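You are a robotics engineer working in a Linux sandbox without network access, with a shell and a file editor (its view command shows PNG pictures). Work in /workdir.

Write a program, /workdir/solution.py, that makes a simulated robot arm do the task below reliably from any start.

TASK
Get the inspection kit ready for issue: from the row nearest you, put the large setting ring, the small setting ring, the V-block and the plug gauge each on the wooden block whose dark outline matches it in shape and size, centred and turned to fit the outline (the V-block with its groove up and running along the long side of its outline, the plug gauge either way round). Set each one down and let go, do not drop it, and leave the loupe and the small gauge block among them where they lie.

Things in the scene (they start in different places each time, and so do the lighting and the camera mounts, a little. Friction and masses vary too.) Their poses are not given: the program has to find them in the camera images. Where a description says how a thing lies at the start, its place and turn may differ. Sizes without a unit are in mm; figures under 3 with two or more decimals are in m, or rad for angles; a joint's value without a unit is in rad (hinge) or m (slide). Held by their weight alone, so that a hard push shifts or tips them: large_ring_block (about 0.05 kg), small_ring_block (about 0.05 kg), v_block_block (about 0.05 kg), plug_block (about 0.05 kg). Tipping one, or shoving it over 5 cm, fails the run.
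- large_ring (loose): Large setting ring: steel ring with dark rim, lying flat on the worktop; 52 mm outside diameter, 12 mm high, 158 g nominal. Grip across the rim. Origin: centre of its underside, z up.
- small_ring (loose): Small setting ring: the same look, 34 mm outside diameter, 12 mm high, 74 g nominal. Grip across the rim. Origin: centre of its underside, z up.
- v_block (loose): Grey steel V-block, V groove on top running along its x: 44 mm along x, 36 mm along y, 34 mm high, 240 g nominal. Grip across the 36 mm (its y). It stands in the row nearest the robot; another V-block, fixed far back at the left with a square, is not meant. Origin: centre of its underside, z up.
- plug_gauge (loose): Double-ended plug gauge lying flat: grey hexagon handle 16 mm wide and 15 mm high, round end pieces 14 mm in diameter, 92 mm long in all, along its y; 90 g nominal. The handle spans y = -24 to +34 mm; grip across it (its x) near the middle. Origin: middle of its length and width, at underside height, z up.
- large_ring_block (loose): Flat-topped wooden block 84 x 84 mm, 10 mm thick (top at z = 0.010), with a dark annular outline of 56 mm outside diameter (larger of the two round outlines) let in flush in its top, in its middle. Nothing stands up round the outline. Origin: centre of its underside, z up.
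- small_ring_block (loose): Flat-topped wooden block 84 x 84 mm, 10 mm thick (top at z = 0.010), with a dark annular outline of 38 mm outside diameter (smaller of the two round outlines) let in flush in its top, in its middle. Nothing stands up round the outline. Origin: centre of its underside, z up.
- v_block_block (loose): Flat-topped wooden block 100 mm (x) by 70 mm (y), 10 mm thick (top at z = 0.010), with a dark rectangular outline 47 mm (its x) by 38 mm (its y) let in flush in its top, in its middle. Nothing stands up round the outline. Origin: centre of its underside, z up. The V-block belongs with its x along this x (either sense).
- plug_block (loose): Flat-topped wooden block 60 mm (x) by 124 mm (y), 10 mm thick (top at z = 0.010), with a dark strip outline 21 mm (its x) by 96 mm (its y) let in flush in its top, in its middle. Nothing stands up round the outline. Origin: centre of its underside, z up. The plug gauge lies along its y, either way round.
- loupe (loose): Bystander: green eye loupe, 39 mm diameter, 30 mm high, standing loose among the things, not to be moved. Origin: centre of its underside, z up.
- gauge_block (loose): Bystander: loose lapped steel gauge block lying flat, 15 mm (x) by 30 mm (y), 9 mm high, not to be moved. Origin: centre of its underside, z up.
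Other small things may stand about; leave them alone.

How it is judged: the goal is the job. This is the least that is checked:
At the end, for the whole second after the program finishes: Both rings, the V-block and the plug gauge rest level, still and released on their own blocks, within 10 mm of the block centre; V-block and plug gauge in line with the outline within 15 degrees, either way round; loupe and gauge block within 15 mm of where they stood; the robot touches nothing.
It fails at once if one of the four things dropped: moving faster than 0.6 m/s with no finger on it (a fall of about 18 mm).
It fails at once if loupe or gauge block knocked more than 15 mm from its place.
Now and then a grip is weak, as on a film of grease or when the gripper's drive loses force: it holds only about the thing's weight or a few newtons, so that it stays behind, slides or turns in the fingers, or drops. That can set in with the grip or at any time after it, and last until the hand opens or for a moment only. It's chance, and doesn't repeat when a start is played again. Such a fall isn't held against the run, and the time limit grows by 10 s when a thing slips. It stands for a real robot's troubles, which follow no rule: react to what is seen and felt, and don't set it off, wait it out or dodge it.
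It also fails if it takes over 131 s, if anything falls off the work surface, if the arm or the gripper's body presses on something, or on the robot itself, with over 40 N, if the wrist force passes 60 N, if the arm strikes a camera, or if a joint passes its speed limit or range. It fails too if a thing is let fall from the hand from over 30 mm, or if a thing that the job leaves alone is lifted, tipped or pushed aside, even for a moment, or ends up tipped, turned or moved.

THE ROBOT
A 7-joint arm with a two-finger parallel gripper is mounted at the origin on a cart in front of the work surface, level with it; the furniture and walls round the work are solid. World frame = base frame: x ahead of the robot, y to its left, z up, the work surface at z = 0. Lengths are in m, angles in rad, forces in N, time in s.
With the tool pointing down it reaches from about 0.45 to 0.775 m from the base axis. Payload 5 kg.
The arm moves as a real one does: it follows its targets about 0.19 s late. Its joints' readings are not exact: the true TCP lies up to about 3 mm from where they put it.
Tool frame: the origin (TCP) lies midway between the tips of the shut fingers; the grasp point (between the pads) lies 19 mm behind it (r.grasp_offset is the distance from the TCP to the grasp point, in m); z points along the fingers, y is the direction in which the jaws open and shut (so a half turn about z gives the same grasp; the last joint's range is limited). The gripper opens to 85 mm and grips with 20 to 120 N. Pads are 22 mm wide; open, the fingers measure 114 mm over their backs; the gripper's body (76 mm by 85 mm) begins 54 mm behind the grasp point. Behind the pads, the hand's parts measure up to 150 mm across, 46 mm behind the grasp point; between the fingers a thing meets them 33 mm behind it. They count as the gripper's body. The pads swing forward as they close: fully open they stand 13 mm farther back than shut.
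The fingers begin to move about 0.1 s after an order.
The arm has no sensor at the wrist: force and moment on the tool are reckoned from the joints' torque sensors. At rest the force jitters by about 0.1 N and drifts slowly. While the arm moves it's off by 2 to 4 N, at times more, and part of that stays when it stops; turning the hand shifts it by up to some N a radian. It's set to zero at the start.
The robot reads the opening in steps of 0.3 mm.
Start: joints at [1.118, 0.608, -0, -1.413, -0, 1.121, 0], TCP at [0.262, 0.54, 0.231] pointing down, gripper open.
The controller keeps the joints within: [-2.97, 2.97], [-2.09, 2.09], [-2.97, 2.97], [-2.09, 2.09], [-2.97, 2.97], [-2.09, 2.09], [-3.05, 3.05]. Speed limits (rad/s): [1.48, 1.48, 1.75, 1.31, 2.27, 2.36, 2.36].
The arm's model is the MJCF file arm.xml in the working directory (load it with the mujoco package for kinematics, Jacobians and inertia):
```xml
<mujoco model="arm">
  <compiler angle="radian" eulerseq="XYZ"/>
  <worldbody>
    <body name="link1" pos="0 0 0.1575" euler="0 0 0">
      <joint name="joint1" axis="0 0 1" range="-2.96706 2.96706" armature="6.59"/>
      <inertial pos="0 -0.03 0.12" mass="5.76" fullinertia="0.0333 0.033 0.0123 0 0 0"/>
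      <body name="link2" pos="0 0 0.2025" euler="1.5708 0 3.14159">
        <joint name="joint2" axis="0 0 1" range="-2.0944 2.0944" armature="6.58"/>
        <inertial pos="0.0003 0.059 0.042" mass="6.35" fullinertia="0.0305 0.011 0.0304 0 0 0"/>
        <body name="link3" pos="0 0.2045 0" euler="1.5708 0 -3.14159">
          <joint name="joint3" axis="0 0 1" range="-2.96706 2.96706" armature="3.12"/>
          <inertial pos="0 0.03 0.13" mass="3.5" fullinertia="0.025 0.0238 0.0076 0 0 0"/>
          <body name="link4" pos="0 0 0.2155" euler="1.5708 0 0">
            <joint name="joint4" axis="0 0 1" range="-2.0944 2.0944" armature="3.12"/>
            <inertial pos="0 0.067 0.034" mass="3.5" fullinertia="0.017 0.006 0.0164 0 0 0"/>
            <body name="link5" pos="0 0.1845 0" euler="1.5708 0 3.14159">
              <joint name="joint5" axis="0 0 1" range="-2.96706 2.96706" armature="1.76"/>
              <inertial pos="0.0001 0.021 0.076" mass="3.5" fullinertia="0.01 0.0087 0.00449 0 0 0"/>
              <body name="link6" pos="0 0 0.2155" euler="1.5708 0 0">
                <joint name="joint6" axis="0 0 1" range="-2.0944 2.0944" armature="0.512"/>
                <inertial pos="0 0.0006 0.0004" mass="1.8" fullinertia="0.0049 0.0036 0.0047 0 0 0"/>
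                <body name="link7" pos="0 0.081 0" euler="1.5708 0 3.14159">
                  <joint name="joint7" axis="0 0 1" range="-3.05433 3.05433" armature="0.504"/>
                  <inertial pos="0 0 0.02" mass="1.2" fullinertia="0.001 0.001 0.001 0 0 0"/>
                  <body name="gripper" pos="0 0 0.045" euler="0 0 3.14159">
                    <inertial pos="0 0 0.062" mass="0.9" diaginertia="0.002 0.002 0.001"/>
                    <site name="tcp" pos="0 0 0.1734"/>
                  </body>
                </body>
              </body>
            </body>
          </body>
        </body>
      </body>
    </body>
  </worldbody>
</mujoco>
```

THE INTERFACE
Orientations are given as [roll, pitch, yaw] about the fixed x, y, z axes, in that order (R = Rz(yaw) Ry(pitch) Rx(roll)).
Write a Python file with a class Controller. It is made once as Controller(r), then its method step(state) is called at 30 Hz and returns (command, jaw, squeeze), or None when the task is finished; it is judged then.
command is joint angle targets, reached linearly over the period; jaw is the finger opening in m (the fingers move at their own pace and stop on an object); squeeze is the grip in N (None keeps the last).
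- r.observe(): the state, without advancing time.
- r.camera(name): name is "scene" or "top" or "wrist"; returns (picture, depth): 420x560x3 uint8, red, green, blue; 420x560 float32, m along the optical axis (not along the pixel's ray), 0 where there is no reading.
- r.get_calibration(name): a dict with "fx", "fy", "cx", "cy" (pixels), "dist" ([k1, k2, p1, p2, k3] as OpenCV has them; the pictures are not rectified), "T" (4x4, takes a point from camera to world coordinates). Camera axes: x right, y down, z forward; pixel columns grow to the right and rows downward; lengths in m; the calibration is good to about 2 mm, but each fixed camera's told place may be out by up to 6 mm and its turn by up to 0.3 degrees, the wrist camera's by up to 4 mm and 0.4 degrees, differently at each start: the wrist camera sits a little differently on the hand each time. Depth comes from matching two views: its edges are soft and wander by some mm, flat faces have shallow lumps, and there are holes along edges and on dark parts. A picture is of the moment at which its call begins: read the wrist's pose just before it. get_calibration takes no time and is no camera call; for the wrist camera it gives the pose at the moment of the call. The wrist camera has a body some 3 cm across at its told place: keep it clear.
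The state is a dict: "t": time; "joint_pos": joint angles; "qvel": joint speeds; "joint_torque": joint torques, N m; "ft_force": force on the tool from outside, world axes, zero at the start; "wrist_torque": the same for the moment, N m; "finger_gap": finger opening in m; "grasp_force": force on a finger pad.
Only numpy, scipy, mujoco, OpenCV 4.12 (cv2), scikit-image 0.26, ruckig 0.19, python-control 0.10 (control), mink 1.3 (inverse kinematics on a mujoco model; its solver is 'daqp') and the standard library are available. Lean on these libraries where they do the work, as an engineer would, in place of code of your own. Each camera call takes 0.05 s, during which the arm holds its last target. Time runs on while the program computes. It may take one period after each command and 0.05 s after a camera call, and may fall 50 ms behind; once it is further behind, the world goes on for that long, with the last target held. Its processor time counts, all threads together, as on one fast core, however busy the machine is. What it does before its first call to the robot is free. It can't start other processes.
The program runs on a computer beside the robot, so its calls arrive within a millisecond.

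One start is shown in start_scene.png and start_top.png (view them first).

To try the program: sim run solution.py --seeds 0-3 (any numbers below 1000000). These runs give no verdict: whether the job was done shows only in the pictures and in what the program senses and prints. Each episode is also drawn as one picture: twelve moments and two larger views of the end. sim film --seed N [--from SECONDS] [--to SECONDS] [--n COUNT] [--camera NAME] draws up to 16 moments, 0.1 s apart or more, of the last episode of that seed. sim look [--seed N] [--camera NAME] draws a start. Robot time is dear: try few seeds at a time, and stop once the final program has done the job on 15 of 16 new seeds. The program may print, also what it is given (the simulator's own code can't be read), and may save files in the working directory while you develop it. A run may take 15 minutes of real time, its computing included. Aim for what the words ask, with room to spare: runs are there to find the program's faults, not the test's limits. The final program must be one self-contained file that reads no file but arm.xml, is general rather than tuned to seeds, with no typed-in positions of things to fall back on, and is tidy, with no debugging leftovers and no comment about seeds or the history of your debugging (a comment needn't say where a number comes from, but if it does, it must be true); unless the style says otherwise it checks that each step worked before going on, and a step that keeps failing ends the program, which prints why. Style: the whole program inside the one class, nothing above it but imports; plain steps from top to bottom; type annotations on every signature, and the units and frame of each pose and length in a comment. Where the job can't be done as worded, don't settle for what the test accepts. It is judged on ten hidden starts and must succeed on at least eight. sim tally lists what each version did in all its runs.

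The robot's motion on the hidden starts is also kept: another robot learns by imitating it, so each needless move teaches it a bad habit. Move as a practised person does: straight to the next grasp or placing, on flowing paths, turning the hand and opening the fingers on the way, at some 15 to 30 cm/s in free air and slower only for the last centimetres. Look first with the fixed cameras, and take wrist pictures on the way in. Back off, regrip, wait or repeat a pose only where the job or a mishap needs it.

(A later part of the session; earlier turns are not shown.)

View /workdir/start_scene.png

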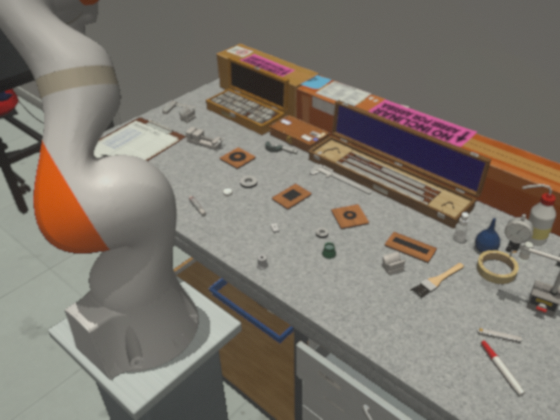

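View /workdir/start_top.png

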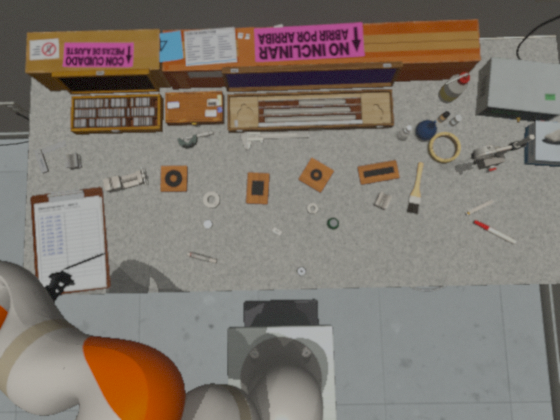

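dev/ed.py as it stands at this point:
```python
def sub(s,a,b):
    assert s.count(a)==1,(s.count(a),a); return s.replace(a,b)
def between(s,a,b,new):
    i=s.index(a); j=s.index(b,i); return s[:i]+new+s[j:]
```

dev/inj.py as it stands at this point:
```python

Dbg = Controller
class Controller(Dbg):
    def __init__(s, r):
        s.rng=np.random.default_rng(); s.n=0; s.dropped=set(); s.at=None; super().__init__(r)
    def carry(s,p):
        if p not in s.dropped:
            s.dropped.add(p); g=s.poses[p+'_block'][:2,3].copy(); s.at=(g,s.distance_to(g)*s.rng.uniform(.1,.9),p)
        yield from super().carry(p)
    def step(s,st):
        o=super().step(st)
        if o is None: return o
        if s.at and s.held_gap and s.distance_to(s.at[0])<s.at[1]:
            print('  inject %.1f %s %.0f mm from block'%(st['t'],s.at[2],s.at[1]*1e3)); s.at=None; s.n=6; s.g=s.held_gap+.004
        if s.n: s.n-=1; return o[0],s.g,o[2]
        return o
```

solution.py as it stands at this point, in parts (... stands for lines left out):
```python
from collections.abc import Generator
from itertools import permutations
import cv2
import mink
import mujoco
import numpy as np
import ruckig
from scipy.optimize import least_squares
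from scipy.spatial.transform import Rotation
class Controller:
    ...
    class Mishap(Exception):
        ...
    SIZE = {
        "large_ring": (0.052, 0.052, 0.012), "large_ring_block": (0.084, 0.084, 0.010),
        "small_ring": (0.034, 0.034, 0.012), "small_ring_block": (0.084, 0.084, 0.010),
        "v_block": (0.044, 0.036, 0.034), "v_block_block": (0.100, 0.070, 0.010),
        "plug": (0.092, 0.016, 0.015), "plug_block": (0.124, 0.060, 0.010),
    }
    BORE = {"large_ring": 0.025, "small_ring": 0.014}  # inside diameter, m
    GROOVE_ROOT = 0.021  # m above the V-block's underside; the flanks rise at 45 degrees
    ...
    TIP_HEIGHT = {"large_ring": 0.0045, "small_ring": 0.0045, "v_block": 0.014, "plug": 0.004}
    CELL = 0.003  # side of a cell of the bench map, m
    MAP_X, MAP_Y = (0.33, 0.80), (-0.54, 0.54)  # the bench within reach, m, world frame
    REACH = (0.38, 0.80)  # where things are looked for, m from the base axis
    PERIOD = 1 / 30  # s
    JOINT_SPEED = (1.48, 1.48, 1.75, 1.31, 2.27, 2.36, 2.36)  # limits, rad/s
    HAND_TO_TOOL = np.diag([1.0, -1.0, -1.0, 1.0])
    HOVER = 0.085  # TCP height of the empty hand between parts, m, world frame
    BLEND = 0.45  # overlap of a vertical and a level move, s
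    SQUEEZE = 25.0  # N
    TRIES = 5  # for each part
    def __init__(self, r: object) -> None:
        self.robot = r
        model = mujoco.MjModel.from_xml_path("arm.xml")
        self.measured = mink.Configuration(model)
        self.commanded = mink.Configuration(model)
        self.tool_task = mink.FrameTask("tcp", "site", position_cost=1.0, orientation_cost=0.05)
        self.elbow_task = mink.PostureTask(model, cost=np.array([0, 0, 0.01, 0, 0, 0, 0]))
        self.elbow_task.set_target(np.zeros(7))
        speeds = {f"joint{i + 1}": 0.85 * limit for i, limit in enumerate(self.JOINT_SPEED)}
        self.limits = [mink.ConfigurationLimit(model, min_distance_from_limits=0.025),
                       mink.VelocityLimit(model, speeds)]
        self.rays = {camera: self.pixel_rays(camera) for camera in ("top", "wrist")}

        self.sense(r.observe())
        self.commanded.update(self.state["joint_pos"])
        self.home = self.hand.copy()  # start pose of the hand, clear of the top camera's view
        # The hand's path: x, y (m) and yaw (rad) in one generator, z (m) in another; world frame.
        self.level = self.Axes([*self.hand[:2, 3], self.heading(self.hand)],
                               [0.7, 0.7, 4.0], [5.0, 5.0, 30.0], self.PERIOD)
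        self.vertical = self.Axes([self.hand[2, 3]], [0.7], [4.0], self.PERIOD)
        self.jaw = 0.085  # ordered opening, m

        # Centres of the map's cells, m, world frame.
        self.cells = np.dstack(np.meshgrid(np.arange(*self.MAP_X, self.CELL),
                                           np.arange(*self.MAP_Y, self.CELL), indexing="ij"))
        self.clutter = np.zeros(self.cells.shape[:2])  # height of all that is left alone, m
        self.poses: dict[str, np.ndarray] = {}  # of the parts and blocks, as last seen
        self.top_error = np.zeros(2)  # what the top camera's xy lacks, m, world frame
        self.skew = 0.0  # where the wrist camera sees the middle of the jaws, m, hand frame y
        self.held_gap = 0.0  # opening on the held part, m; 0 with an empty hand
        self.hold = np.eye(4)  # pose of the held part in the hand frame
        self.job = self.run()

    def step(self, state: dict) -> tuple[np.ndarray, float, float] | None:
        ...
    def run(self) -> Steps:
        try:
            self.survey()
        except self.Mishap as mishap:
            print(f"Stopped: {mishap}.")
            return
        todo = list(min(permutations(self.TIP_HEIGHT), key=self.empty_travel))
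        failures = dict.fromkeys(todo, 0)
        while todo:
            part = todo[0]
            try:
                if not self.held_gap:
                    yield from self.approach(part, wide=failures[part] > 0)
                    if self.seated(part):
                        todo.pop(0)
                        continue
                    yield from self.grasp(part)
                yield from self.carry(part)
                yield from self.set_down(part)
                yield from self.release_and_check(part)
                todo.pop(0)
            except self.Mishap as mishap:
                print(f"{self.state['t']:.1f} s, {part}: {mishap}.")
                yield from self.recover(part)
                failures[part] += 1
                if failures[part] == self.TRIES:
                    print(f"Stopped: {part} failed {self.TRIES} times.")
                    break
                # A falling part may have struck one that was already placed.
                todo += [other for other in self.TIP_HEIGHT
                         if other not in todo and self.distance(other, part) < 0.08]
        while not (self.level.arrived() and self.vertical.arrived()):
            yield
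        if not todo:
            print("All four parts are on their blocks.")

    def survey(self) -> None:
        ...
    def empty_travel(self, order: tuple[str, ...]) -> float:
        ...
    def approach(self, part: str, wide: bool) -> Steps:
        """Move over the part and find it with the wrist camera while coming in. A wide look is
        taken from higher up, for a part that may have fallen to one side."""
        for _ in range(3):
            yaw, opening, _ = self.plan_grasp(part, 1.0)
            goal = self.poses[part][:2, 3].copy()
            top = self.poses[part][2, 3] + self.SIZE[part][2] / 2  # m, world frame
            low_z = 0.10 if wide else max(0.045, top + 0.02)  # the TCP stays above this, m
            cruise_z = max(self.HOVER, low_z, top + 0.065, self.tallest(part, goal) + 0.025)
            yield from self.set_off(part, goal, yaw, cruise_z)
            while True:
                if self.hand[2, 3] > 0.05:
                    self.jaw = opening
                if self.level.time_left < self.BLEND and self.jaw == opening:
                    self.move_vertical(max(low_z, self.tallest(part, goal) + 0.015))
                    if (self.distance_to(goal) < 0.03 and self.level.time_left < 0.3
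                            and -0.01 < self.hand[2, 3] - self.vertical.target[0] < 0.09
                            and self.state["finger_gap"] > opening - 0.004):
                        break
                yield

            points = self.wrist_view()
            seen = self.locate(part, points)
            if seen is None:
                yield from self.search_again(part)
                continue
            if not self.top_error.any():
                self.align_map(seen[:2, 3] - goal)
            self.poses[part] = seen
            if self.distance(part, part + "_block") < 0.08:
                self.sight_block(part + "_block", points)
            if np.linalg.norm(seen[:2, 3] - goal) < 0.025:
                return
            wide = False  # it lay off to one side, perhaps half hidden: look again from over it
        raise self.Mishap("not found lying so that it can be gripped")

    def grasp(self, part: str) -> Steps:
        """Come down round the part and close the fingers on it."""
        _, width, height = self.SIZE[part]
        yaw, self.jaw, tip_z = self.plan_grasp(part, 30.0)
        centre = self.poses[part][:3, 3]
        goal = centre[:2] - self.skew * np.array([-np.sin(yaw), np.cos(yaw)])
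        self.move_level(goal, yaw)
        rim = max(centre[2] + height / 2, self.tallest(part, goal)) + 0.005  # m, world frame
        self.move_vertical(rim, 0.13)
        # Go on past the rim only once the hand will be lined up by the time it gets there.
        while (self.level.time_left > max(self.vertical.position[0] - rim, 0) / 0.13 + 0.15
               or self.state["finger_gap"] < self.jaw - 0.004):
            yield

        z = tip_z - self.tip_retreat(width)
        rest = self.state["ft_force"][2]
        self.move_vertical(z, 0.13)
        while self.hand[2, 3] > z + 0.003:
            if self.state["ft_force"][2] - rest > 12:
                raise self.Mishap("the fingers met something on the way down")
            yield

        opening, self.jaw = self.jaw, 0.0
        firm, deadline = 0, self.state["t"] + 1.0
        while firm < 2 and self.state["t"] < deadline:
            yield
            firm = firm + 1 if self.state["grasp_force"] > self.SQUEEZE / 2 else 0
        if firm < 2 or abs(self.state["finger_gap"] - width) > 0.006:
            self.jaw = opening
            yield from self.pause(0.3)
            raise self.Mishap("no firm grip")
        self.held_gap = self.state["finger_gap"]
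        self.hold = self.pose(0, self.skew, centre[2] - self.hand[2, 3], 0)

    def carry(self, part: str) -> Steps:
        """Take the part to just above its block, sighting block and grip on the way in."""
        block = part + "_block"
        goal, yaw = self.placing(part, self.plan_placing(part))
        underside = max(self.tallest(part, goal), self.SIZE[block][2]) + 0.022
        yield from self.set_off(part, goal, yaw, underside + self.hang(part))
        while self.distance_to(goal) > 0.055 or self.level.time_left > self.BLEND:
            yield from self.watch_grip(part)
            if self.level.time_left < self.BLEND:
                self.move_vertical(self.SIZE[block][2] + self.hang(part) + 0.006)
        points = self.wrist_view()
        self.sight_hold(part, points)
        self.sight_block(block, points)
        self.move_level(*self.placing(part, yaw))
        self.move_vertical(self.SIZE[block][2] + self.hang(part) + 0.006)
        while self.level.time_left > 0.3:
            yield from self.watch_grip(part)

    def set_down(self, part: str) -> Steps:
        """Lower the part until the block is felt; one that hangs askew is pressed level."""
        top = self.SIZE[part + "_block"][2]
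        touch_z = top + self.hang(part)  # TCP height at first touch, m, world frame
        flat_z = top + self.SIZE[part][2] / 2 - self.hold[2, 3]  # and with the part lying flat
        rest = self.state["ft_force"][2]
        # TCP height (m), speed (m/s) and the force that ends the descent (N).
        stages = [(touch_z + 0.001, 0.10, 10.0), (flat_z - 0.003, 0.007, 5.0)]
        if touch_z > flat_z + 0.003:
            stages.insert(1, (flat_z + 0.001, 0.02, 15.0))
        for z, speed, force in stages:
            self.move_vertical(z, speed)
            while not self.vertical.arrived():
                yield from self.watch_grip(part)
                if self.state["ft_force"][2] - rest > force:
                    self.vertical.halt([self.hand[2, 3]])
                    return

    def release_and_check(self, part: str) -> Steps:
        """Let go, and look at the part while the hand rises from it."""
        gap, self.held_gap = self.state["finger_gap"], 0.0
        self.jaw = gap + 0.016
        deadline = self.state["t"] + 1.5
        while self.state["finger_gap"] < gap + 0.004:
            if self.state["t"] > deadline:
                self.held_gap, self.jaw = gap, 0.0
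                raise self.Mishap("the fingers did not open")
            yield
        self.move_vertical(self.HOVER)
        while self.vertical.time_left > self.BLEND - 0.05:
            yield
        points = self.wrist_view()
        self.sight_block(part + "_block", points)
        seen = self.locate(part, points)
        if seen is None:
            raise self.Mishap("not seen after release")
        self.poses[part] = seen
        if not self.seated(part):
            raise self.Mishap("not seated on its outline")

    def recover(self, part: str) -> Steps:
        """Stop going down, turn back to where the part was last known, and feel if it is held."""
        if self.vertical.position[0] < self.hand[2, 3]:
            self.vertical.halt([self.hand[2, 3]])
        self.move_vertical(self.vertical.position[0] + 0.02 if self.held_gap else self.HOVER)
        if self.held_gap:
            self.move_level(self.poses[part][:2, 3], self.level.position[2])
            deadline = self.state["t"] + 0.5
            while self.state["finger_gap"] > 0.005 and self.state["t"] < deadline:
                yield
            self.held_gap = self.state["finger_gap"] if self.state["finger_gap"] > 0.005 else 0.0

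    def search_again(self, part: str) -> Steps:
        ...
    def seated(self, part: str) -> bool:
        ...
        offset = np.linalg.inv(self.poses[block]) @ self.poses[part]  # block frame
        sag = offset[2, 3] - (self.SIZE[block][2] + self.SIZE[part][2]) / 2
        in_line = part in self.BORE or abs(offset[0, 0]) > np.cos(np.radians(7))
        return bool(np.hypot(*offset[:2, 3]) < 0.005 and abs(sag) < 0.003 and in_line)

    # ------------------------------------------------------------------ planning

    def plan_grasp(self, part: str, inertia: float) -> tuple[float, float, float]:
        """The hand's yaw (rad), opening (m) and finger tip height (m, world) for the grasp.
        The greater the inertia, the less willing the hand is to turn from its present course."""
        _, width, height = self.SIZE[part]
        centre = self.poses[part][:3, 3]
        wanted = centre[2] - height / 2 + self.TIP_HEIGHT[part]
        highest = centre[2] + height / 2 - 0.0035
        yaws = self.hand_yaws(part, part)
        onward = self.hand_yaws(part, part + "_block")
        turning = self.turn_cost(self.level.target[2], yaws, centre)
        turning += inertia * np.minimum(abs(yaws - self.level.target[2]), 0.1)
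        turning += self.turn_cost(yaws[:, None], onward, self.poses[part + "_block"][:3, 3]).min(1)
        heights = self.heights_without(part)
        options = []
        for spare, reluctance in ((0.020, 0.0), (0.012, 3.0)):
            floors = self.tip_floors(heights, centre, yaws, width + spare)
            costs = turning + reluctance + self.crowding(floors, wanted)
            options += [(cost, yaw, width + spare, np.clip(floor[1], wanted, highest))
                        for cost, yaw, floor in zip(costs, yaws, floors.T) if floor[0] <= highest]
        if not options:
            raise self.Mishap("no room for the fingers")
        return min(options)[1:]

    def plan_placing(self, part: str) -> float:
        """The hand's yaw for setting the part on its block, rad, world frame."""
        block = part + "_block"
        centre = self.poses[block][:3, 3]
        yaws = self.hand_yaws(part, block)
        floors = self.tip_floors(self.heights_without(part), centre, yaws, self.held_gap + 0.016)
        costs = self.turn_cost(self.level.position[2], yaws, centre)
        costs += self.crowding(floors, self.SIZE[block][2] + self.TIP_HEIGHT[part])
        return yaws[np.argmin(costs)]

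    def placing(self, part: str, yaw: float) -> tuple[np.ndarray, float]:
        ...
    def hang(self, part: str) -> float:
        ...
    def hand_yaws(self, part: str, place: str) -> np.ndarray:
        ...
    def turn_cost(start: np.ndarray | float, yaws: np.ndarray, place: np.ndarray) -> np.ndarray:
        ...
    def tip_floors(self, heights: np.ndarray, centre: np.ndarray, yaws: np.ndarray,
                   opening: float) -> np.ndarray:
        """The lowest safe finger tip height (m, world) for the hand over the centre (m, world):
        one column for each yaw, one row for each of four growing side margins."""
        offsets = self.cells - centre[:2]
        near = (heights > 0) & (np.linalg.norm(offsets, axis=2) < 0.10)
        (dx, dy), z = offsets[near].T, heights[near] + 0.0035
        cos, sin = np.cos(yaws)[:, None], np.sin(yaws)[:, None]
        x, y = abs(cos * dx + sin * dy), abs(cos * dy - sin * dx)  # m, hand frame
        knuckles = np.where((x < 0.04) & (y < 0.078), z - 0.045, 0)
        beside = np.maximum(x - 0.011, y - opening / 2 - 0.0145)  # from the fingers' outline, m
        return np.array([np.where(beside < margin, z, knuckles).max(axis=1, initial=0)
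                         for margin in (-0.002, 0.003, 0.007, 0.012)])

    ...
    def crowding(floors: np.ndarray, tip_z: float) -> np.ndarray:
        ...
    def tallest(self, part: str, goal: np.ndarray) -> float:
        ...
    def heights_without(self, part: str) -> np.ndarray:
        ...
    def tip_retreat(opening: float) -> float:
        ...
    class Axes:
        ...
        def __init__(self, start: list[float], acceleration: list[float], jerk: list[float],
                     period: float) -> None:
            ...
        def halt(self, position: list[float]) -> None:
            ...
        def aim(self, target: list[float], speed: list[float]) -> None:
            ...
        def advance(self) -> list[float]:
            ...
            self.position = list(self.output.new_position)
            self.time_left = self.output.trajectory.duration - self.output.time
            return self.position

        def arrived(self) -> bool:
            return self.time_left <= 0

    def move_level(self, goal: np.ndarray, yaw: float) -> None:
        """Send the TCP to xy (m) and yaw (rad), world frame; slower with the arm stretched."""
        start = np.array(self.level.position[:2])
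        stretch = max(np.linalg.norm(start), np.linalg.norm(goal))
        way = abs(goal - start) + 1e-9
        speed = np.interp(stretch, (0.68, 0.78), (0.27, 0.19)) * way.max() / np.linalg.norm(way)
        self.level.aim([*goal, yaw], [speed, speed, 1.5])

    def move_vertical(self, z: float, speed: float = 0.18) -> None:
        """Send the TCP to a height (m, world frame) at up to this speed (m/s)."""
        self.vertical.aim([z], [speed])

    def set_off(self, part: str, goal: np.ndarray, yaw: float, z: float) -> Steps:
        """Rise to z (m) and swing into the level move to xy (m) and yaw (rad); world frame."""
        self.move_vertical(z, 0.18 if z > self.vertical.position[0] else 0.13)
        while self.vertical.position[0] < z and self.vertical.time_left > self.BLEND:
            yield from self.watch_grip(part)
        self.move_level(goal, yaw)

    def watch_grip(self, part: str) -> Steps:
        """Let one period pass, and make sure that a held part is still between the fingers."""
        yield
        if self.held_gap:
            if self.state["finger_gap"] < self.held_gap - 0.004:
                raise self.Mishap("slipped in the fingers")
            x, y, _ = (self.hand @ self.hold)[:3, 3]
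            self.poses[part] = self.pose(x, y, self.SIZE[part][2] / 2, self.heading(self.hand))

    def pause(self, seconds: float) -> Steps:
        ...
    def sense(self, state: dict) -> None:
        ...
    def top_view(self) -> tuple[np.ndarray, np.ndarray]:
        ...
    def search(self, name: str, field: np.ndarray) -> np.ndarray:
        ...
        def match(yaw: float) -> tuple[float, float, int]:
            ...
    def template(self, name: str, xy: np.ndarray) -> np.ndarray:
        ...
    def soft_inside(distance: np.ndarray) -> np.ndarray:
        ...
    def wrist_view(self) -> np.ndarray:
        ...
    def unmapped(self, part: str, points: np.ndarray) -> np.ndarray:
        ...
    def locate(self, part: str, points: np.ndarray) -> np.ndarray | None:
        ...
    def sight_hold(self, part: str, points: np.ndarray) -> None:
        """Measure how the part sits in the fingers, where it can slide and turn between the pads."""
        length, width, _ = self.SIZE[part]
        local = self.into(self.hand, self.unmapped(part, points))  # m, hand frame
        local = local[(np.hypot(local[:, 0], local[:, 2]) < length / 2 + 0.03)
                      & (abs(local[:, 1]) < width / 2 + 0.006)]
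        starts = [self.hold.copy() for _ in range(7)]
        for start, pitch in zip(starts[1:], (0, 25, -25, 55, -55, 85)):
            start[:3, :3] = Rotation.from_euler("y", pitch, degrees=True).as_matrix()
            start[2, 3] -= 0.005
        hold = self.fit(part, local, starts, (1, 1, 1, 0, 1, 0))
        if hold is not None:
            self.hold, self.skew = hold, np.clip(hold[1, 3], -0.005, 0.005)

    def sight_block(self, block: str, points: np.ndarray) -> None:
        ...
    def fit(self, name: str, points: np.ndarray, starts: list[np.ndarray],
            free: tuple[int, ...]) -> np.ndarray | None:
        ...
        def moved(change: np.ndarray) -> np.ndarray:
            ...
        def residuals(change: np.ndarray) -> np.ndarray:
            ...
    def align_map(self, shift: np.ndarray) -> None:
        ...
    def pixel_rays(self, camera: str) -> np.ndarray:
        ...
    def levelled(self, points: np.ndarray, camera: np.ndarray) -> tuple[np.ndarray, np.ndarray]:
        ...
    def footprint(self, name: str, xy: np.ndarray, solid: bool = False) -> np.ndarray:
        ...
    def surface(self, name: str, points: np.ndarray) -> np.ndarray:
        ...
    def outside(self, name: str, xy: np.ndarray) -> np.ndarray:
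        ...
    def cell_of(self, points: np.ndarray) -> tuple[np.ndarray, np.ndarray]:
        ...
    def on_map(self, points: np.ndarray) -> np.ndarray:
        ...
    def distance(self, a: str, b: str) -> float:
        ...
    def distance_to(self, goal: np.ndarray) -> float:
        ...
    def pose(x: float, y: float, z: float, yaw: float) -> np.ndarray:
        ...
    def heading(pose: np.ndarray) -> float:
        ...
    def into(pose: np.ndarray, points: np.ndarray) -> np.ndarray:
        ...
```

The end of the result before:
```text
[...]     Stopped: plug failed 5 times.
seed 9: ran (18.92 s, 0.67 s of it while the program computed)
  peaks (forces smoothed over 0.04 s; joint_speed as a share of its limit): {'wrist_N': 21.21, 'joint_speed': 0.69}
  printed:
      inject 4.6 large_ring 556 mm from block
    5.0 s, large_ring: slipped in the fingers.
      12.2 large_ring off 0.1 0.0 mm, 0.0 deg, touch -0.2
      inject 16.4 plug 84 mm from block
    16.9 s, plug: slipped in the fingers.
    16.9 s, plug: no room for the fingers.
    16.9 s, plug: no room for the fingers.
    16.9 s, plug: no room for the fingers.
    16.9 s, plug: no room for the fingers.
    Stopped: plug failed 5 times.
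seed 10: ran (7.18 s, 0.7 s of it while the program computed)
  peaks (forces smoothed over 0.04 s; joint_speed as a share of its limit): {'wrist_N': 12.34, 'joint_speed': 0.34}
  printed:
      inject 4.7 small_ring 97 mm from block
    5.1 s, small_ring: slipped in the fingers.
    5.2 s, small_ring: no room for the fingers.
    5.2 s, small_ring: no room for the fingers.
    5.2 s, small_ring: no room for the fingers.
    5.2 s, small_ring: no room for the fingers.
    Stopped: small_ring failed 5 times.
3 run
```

```bash
cd /workdir; cat > dev/e3.py <<'E'
from ed import *
s=open('solution.py').read()
s=sub(s,"""            options += [(cost, yaw, width + spare, np.clip(floor[1], wanted, highest))
                        for cost, yaw, floor in zip(costs, yaws, floors.T) if floor[0] <= highest]
        if not options:
            raise self.Mishap("no room for the fingers")
        return min(options)[1:]
""","""            options += [(floor[0] > highest, cost, yaw, width + spare, np.clip(floor[1], wanted, highest))
                        for cost, yaw, floor in zip(costs, yaws, floors.T)]
        blocked, _, yaw, opening, tip_z = min(options)
        return yaw, opening, None if blocked else tip_z
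""")
s=sub(s,'''-> tuple[float, float, float]:
        """The hand's yaw (rad), opening (m) and finger tip height (m, world) for the grasp.
        The greater the inertia, the less willing the hand is to turn from its present course."""''','''-> tuple[float, float, float | None]:
        """The hand's yaw (rad), opening (m) and finger tip height (m, world; None if there is no
        room) for the grasp. The greater the inertia, the less readily the hand changes course."""''')
s=sub(s,"""self.plan_grasp(part, 30.0)
""","""self.plan_grasp(part, 30.0)
        if tip_z is None:
            raise self.Mishap("no room for the fingers")
""")
s=sub(s,"""            yaw, opening, _ = self.plan_grasp(part, 1.0)
""","""            yaw, opening, _ = self.plan_grasp(part, 1000.0 if wide else 1.0)
""")
s=sub(s,"""            x, y, _ = (self.hand @ self.hold)[:3, 3]
""","""            x, y, _ = (self.hand @ self.hold)[:3, 3]  # where to look for it if it falls, m
""")
s=sub(s,"""        for _ in range(3):
            yaw, opening, _ = self.plan_grasp(part, 1000.0 if wide else 1.0)
""","""        for _ in range(3):
            yaw, opening, _ = self.plan_grasp(part, 1.0)
            if wide:
                yaw = self.level.target[2]
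""")
open('solution.py','w').write(s)
E
python dev/e3.py;cat solution.py dev/tail.py dev/inj.py > dev/dbg2.py; sim run dev/dbg2.py --seeds 8-11 | grep -v drawn
```

```text
seed 8: ran (9.95 s, 0.67 s of it while the program computed)
  peaks (forces smoothed over 0.04 s; joint_speed as a share of its limit): {'wrist_N': 13.94, 'joint_speed': 0.44}
  printed:
      inject 5.4 plug 252 mm from block
    5.8 s, plug: slipped in the fingers.
    7.6 s, plug: no room for the fingers.
    8.0 s, plug: no room for the fingers.
    8.1 s, plug: no room for the fingers.
    8.1 s, plug: no room for the fingers.
    Stopped: plug failed 5 times.
seed 9: stopped at 26.37 s: the force at the wrist passed 60 N (26.37 s, 0.72 s of it while the program computed)
  peaks (forces smoothed over 0.04 s; joint_speed as a share of its limit): {'wrist_N': 68.31, 'joint_speed': 0.66}
  printed:
      inject 6.5 large_ring 95 mm from block
    6.9 s, large_ring: slipped in the fingers.
      12.8 large_ring off 0.3 0.6 mm, 0.0 deg, touch -0.3
      inject 16.3 plug 283 mm from block
    16.7 s, plug: slipped in the fingers.
      22.6 plug off -0.7 1.2 mm, 0.9 deg, touch -0.2
      inject 25.9 small_ring 57 mm from block
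    26.4 s, small_ring: slipped in the fingers.
seed 10: stopped at 14.03 s: the force at the wrist passed 60 N (14.03 s, 0.68 s of it while the program computed)
  peaks (forces smoothed over 0.04 s; joint_speed as a share of its limit): {'wrist_N': 60.03, 'joint_speed': 0.56}
  printed:
      inject 4.5 small_ring 131 mm from block
      nofit 4.81 small_ring 273 (1, 1, 1, 0, 1, 0)
    4.9 s, small_ring: slipped in the fingers.
      hold 8.59 small_ring [-1.   3.6 -1.7] -19
      10.0 small_ring off 2.7 0.1 mm, 0.0 deg, touch 3.0
      inject 13.7 plug 26 mm from block
      14.0 plug off -1.1 1.6 mm, -0.2 deg, touch 7.6
seed 11: ran (8.62 s, 0.69 s of it while the program computed)
  peaks (forces smoothed over 0.04 s; joint_speed as a share of its limit): {'wrist_N': 12.26, 'joint_speed': 0.7}
  printed:
      inject 4.7 plug 81 mm from block
    5.1 s, plug: slipped in the fingers.
    6.4 s, plug: no room for the fingers.
    6.4 s, plug: no room for the fingers.
    6.5 s, plug: no room for the fingers.
    6.7 s, plug: no room for the fingers.
    Stopped: plug failed 5 times.
4 run
```

```bash
cd /workdir; sim film --seed 8 --from 5.2 --to 8 --n 8 --camera wrist;sim film --seed 11 --from 4.5 --to 6.6 --n 8 --camera wrist; sim film --seed 9 --from 25.6 --to 26.4 --n 8 --camera wrist; sim film --seed 10 --from 13.3 --to 14.1 --n 8 --camera wrist; python -c "
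import cv2,glob,os,numpy as np
f=sorted(glob.glob('pics/part*'),key=os.path.getmtime)[-4:]; I=[cv2.imread(x) for x in f]; print([i.shape for i in I]); cv2.imwrite('dev/a.png',np.vstack(I[:2]));cv2.imwrite('dev/b.png',np.vstack(I[2:]))"
```

View /workdir/dev/a.png

View /workdir/dev/b.png

```text
picture: /workdir/pics/part_1_8.png
picture: /workdir/pics/part_2_11.png
picture: /workdir/pics/part_3_9.png
picture: /workdir/pics/part_4_10.png
[(900, 1200, 3), (900, 1200, 3), (900, 1200, 3), (900, 1200, 3)]
```

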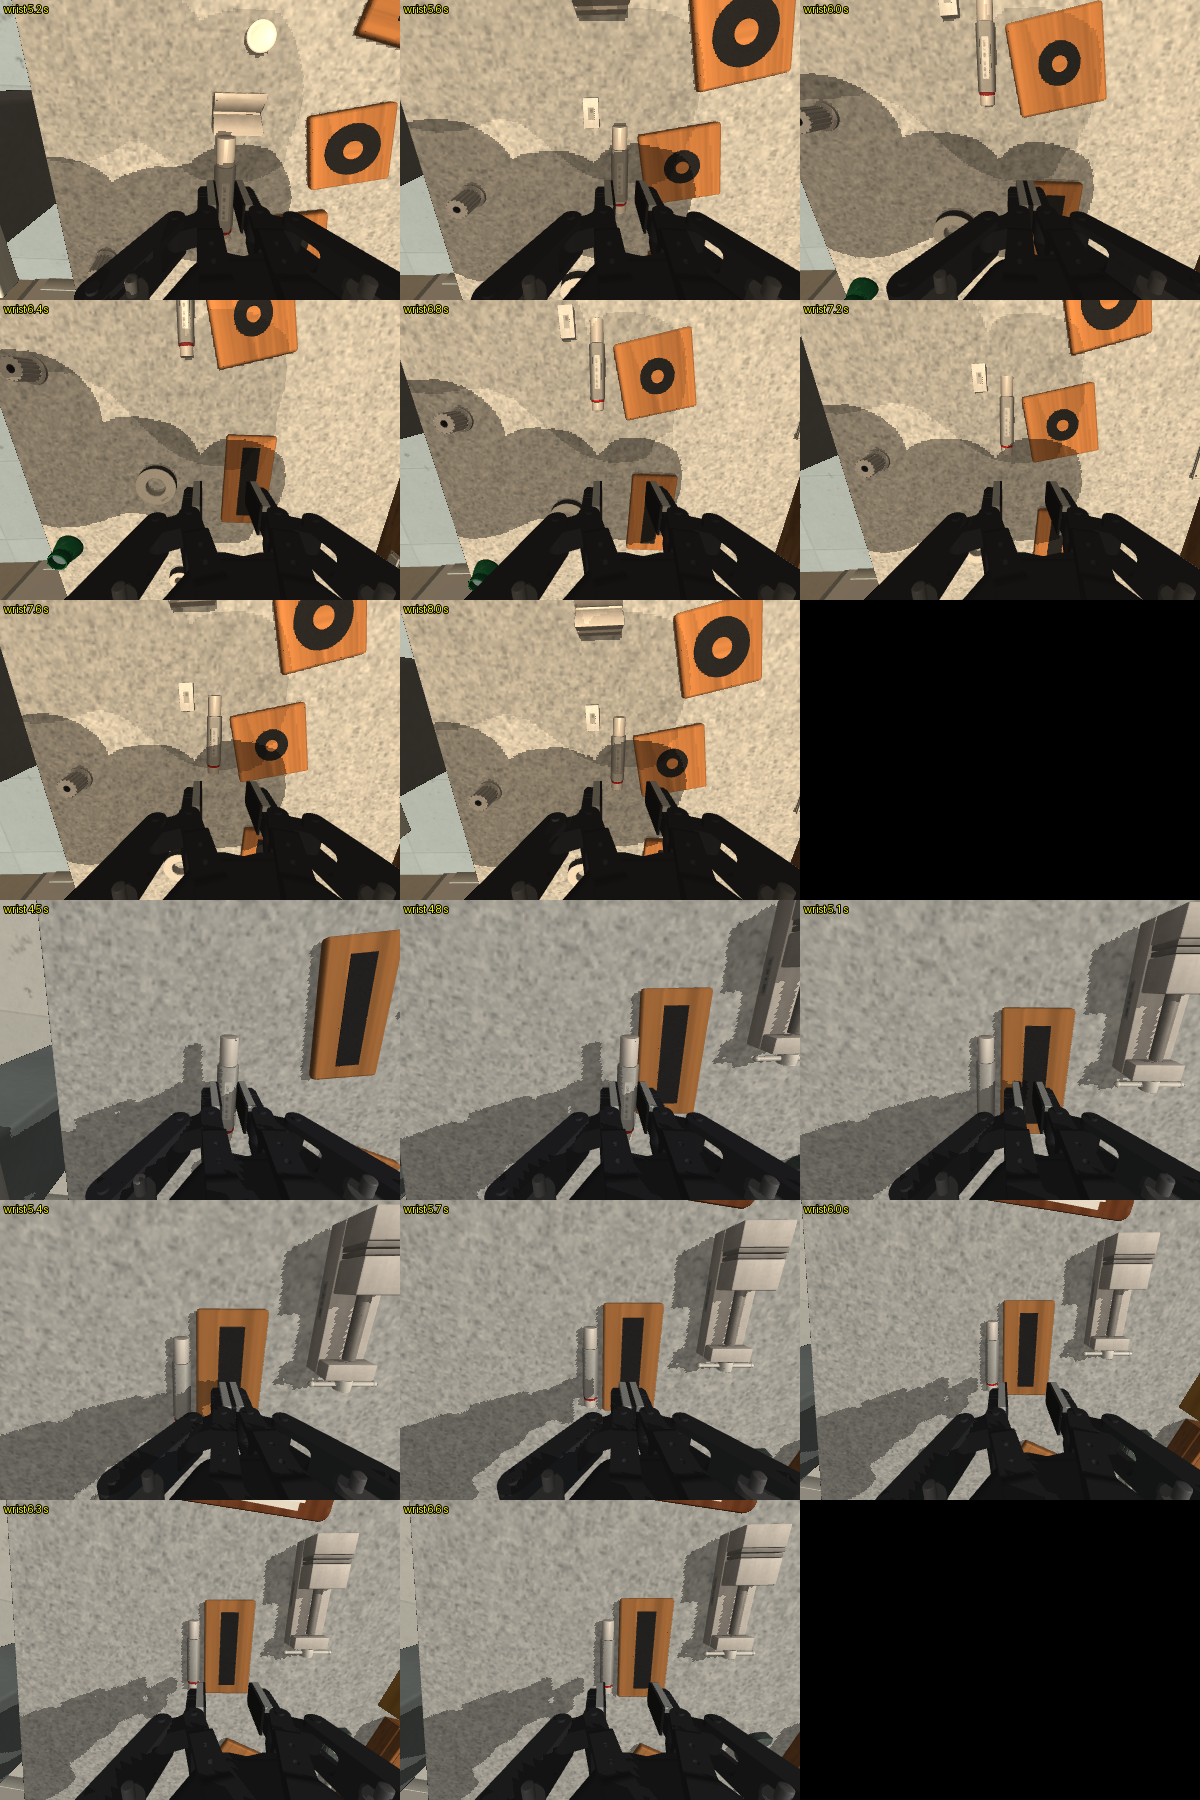

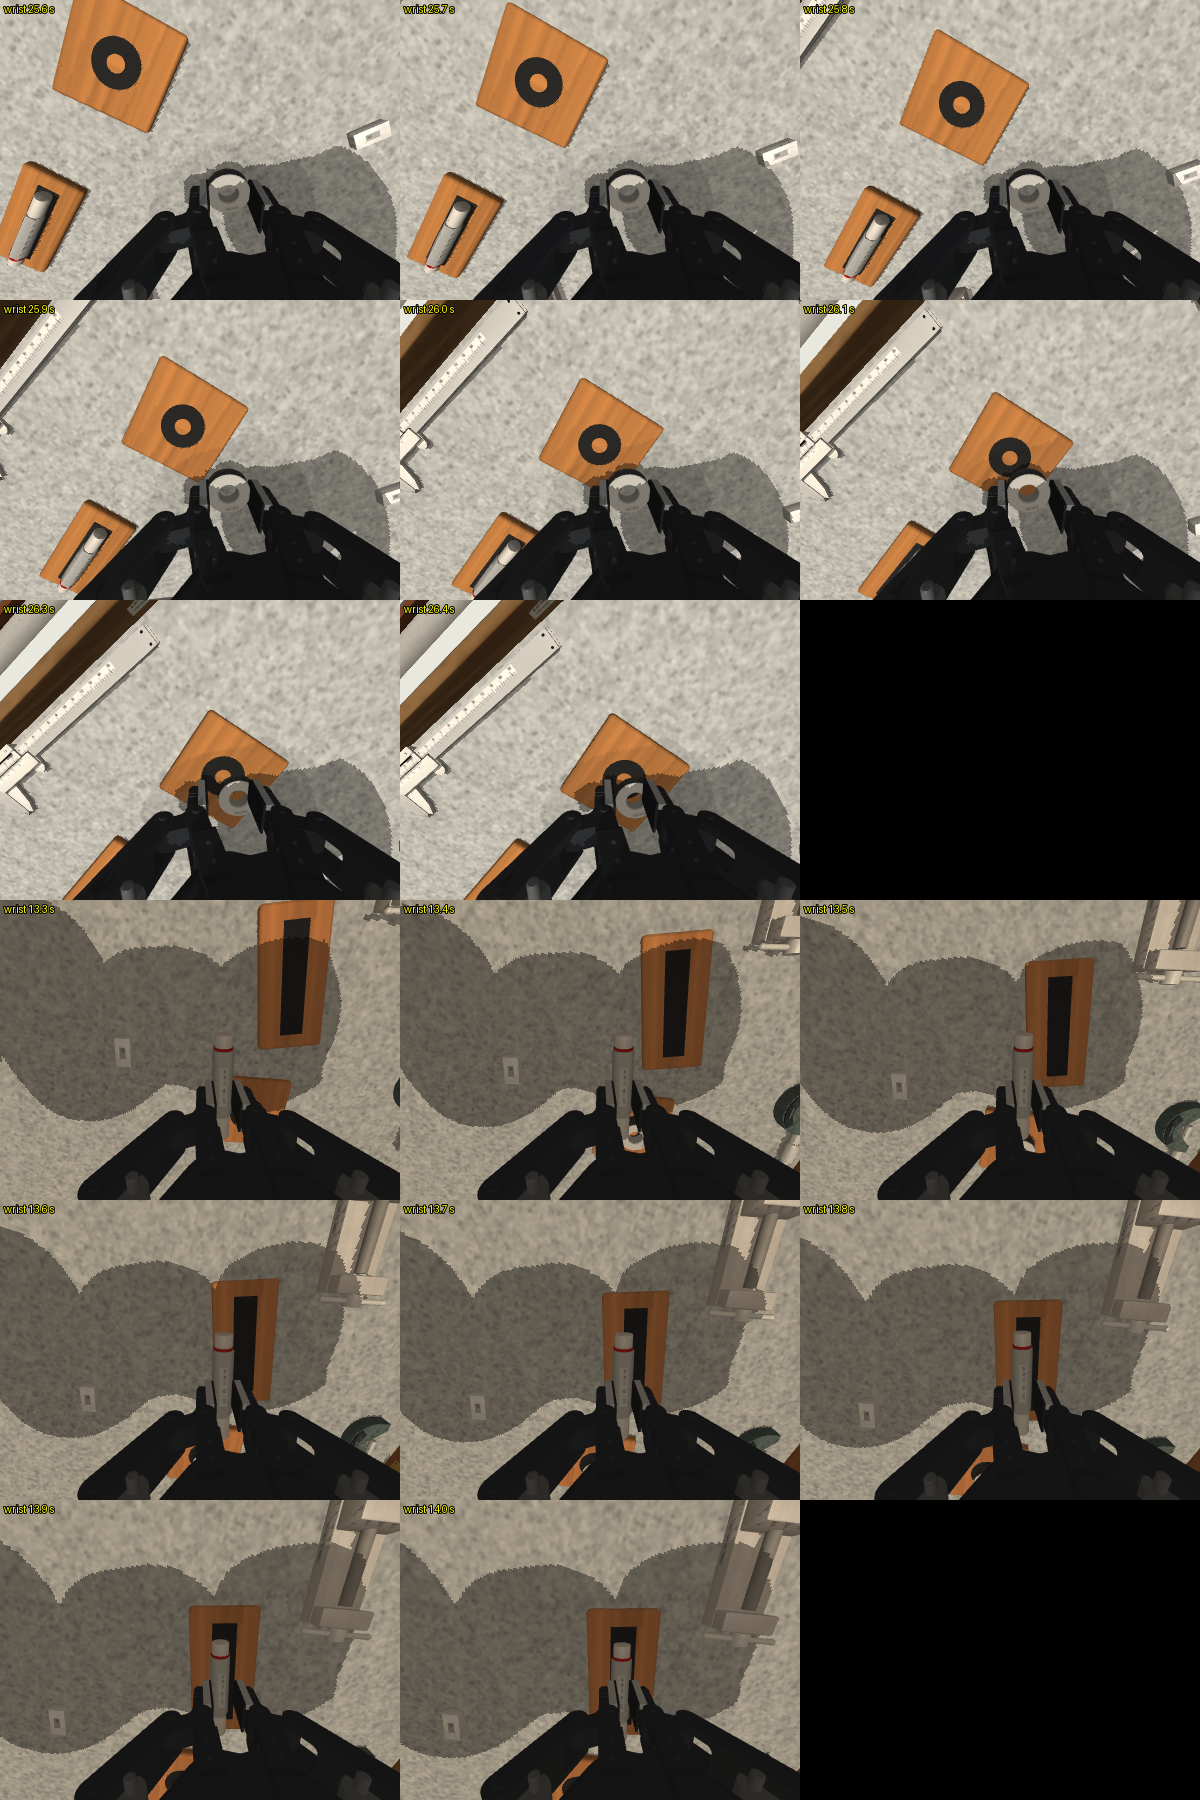

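```bash
cd /workdir; cat > dev/e4.py <<'E'
from ed import *
s=open('solution.py').read()
s=sub(s,"""                    yield from self.approach(part, wide=failures[part] > 0)
""","""                    yield from self.approach(part, wide=failures[part] > 0)
""")
s=sub(s,"yield from self.grasp(part)","yield from self.grasp(part, gingerly=failures[part] > 0)")
s=sub(s,"TRIES = 5","TRIES = 6")
s=sub(s,"self.Axes([self.hand[2, 3]], [0.7], [4.0], self.PERIOD)","self.Axes([self.hand[2, 3]], [0.7], [5.0], self.PERIOD)")
s=sub(s,"yaw, opening, _ = self.plan_grasp(part, 1.0)","_, yaw, opening = self.plan_grasp(part, 1.0)")
s=sub(s,"""            if self.distance(part, part + "_block") < 0.08:
                self.sight_block(part + "_block", points)
""","""            for block in (name + "_block" for name in self.TIP_HEIGHT):
                if self.distance(part, block) < 0.10:
                    self.sight_block(block, points)
""")
s=between(s,"    def grasp(","        opening, self.jaw = self.jaw, 0.0",'''    def grasp(self, part: str, gingerly: bool) -> Steps:
        """Come down round the part, gingerly if it may lie awkwardly, and close the fingers."""
        _, width, height = self.SIZE[part]
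        tips, yaw, self.jaw = self.plan_grasp(part, 30.0)
        centre = self.poses[part][:3, 3]
        top = centre[2] + height / 2  # m, world frame
        goal = tips[:2] - self.skew * self.pose(0, 0, 0, yaw)[:2, 1]
        floors = self.tip_floors(self.heights_without(part), tips, np.array([yaw]), self.jaw)[:, 0]
        if floors[0] > top + 0.003:
            raise self.Mishap("no room for the fingers")
        self.move_level(goal, yaw)
        rim = max(top, self.tallest(part, goal)) + 0.005  # m, world frame
        self.move_vertical(rim, 0.13)
        # Go on past the rim only once the hand will be lined up by the time it gets there.
        while (self.level.time_left > max(self.vertical.position[0] - rim, 0) / 0.13 + 0.15
               or self.state["finger_gap"] < self.jaw - 0.004):
            yield

        z = tips[2] - self.tip_retreat(width)
        slow_z = top if gingerly or floors[1] > tips[2] else -1.0
        rest = self.state["ft_force"][2]
        while self.hand[2, 3] > z + 0.002:
            self.move_vertical(z, self.descent_speed(slow_z))
            yield
            if self.state["ft_force"][2] - rest > 7:
                self.vertical.halt([self.hand[2, 3] + 0.0015])
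                if self.hand[2, 3] < top - 0.002:
                    yield from self.draw_clear(part)
                raise self.Mishap("a finger came down on something")

''')
s=sub(s,"""        self.hold = self.pose(0, self.skew, centre[2] - self.hand[2, 3], 0)
""","""        x, _, z = self.into(self.hand, centre)  # m, hand frame
        self.hold = self.pose(x, self.skew, z, 0)

    def draw_clear(self, part: str) -> Steps:
        \"\"\"With the open fingers, draw the part sideways off a neighbour that leaves no room.\"\"\"
        yaw = self.level.target[2]
        across = self.pose(0, 0, 0, yaw)[:2, 1]  # the jaws' direction, world frame
        here = np.array(self.level.target[:2])
        heights = self.heights_without(part)
        options = []
        for shift in (-0.028, -0.016, 0.016, 0.028):  # m
            if heights[self.outside(part, self.cells - shift * across) < 0.004].max(initial=0) == 0:
                floors = self.tip_floors(heights, here + shift * across, np.array([yaw]), self.jaw)
                options.append((self.crowding(floors, self.TIP_HEIGHT[part])[0], abs(shift), shift))
        if not options:
            return
        shift = min(options)[2]
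        slack = np.sign(shift) * (self.jaw - self.SIZE[part][1]) / 2
        yield from self.pause(0.2)
        self.move_level(here + (shift + slack) * across, yaw, 0.05)
        yield from self.pause(self.level.time_left + 0.2)
        self.poses[part][:2, 3] += shift * across
""")
s=s.replace("self.move_vertical(self.SIZE[block][2] + self.hang(part) + 0.006)","self.move_vertical(self.SIZE[block][2] + self.hang(part) + 0.008, 0.10)")
s=between(s,"        # TCP height (m), speed","    def release_and_check",'''        while self.hand[2, 3] > flat_z - 0.003:
            creeping = self.vertical.position[0] < flat_z + 0.001
            self.move_vertical(flat_z - 0.004, 0.008 if creeping else self.descent_speed(touch_z + 0.008))
            yield from self.watch_grip(part)
            if self.state["ft_force"][2] - rest > (5 if creeping else 10):
                break
        self.vertical.halt([self.hand[2, 3]])

''')
s=sub(s,"""            self.vertical.halt([self.hand[2, 3]])
        self.move_vertical(self.vertical.position[0] + 0.02""","""            self.vertical.halt([self.hand[2, 3] + 0.005])
        self.move_vertical(self.vertical.position[0] + 0.02""")
s=between(s,"    def plan_grasp(","    def plan_placing",'''    def plan_grasp(self, part: str, inertia: float) -> tuple[np.ndarray, float, float]:
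        """The middle of the finger tips (m, world), the hand's yaw (rad) and its opening (m) for
        the grasp. The greater the inertia, the less readily the hand turns from its course."""
        _, width, height = self.SIZE[part]
        pose = self.poses[part]
        yaws = self.hand_yaws(part, part)
        onward = self.hand_yaws(part, part + "_block")
        turning = self.turn_cost(self.level.target[2], yaws, pose[:3, 3])
        turning += inertia * np.minimum(abs(yaws - self.level.target[2]), 0.1)
        turning += self.turn_cost(yaws[:, None], onward, self.poses[part + "_block"][:3, 3]).min(1)
        heights = self.heights_without(part)
        options = []
        for along in (0, -0.013, 0.013, -0.028, 0.028) if part == "plug" else (0,):  # m, body frame
            x, y, z = pose[:3, 3] + along * pose[:3, 0]
            wanted = z - height / 2 + self.TIP_HEIGHT[part]
            highest = z if part == "plug" else z + height / 2 - 0.0035
            for spare, reluctance in ((0.020, 0.0), (0.012, 3.0)):
                floors = self.tip_floors(heights, np.array([x, y]), yaws, width + spare)
                costs = turning + reluctance + 400 * abs(along) + self.crowding(floors, wanted)
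                costs += 200 * (floors[0] > highest)
                tip_z = np.clip(floors[1], wanted, highest)
                options += [(cost, x, y, tip, yaw, width + spare) for cost, tip, yaw in zip(costs, tip_z, yaws)]
        _, x, y, z, yaw, opening = min(options)
        return np.array([x, y, z]), yaw, opening

''')
s=sub(s,"(-0.002, 0.003, 0.007, 0.012)","(0.0, 0.004, 0.008, 0.012)")
s=sub(s,'''    def move_level(self, goal: np.ndarray, yaw: float) -> None:
        """Send the TCP to xy (m) and yaw (rad), world frame; slower with the arm stretched."""''','''    def move_level(self, goal: np.ndarray, yaw: float, speed: float = 0.27) -> None:
        """Send the TCP to xy (m) and yaw (rad), world frame, at up to this speed (m/s)."""''')
s=sub(s,"""        speed = np.interp(stretch, (0.68, 0.78), (0.27, 0.19)) * way.max() / np.linalg.norm(way)
""","""        speed *= np.interp(stretch, (0.68, 0.78), (1.0, 0.7))  # spares the elbow of a stretched arm
        speed *= way.max() / np.linalg.norm(way)  # the limit holds for each axis
""")
s=sub(s,"    def set_off(",'''    def descent_speed(self, slow_z: float) -> float:
        """The speed (m/s) for going down, gentle enough for a contact below slow_z (m, world)."""
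        return np.interp(self.vertical.position[0] - slow_z, (0.003, 0.03), (0.02, 0.13))

    def set_off(''')
s=sub(s,"length / 2 + 0.03)","length / 2 + 0.04)")
open('solution.py','w').write(s)
s=open('dev/inj.py').read()
s=sub(s,"s.n=6; s.g=s.held_gap+.004","s.n=4; s.g=s.held_gap+.004")
s=sub(s,"s.distance_to(g)*s.rng.uniform(.1,.9),p","s.rng.uniform(.075,.1) if p=='plug' else s.distance_to(g)*s.rng.uniform(.1,.9),p")
open('dev/inj.py','w').write(s)
E
python dev/e4.py;cat solution.py dev/tail.py dev/inj.py > dev/dbg2.py; sim run dev/dbg2.py --seeds 8-11 | grep -v drawn
```

```text
seed 8: ran (46.57 s, 0.75 s of it while the program computed)
  peaks (forces smoothed over 0.04 s; joint_speed as a share of its limit): {'wrist_N': 20.79, 'joint_speed': 0.66}
  printed:
      inject 6.0 plug 93 mm from block
      hold 6.22 plug [-0.1  2.5 -9.4] -1
    6.4 s, plug: slipped in the fingers.
      12.1 plug off 0.3 -0.4 mm, 0.7 deg, touch -0.0
    14.9 s, small_ring: slipped in the fingers.
      inject 19.5 small_ring 138 mm from block
    19.8 s, small_ring: slipped in the fingers.
      25.3 small_ring off -1.0 -0.1 mm, 0.0 deg, touch -0.1
      inject 29.5 large_ring 55 mm from block
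    29.9 s, large_ring: slipped in the fingers.
      35.8 large_ring off 0.1 -0.2 mm, 0.0 deg, touch 0.0
      inject 39.2 v_block 25 mm from block
      39.9 v_block off 5.3 1.1 mm, 4.3 deg, touch 10.0
    39.9 s, v_block: not seated on its outline.
      44.8 v_block off 0.0 0.6 mm, -0.1 deg, touch 0.1
    All four parts are on their blocks.
seed 9: ran (53.07 s, 0.73 s of it while the program computed)
  peaks (forces smoothed over 0.04 s; joint_speed as a share of its limit): {'wrist_N': 37.02, 'joint_speed': 0.63}
  printed:
      inject 5.4 large_ring 375 mm from block
    5.7 s, large_ring: slipped in the fingers.
      12.7 large_ring off 0.2 0.2 mm, 0.0 deg, touch -0.1
      inject 17.2 plug 85 mm from block
    17.5 s, plug: slipped in the fingers.
    21.5 s, plug: a finger came down on something.
      27.2 plug off -0.3 -0.1 mm, 0.3 deg, touch -0.2
      inject 30.8 small_ring 18 mm from block
    31.1 s, small_ring: slipped in the fingers.
      36.7 small_ring off -0.1 -0.3 mm, 0.0 deg, touch -0.3
      inject 40.5 v_block 89 mm from block
      hold 40.63 v_block [-0.2 -1.   0.5] 0
    40.9 s, v_block: slipped in the fingers.
      nofit 44.82 v_block 1708 (1, 1, 1, 0, 1, 0)
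      46.5 v_block off 0.3 -5.2 mm, 0.2 deg, touch 4.8
    46.5 s, v_block: not seated on its outline.
      51.3 v_block off 0.3 -0.3 mm, -0.1 deg, touch 0.1
    All four parts are on their blocks.
seed 10: ran (41.63 s, 0.73 s of it while the program computed)
  peaks (forces smoothed over 0.04 s; joint_speed as a share of its limit): {'wrist_N': 17.18, 'joint_speed': 0.66}
  printed:
      inject 4.7 small_ring 79 mm from block
    5.1 s, small_ring: slipped in the fingers.
      10.7 small_ring off -0.2 -0.4 mm, 0.0 deg, touch -0.4
      inject 14.2 plug 76 mm from block
    14.6 s, plug: slipped in the fingers.
      20.1 plug off 0.3 0.1 mm, 0.6 deg, touch -0.4
      inject 23.9 v_block 335 mm from block
    24.2 s, v_block: slipped in the fingers.
      31.2 v_block off -0.3 -0.7 mm, 0.8 deg, touch 0.4
    33.7 s, large_ring: slipped in the fingers.
      inject 33.9 large_ring 112 mm from block
      39.9 large_ring off 1.2 0.3 mm, 0.0 deg, touch -0.0
    All four parts are on their blocks.
seed 11: ran (47.23 s, 0.73 s of it while the program computed)
  peaks (forces smoothed over 0.04 s; joint_speed as a share of its limit): {'wrist_N': 51.96, 'joint_speed': 0.72}
  printed:
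      inject 4.7 plug 81 mm from block
    5.0 s, plug: slipped in the fingers.
    9.0 s, plug: a finger came down on something.
      14.8 plug off -0.1 -0.5 mm, -0.1 deg, touch -0.8
      inject 19.4 v_block 41 mm from block
    19.8 s, v_block: slipped in the fingers.
      25.5 v_block off -0.0 -1.4 mm, 0.1 deg, touch 0.3
      inject 29.1 small_ring 68 mm from block
    29.4 s, small_ring: slipped in the fingers.
      34.9 small_ring off 0.2 -0.2 mm, 0.0 deg, touch -0.3
      inject 40.1 large_ring 55 mm from block
    40.4 s, large_ring: slipped in the fingers.
      45.5 large_ring off 0.5 0.0 mm, 0.0 deg, touch -0.1
    All four parts are on their blocks.
4 run
```

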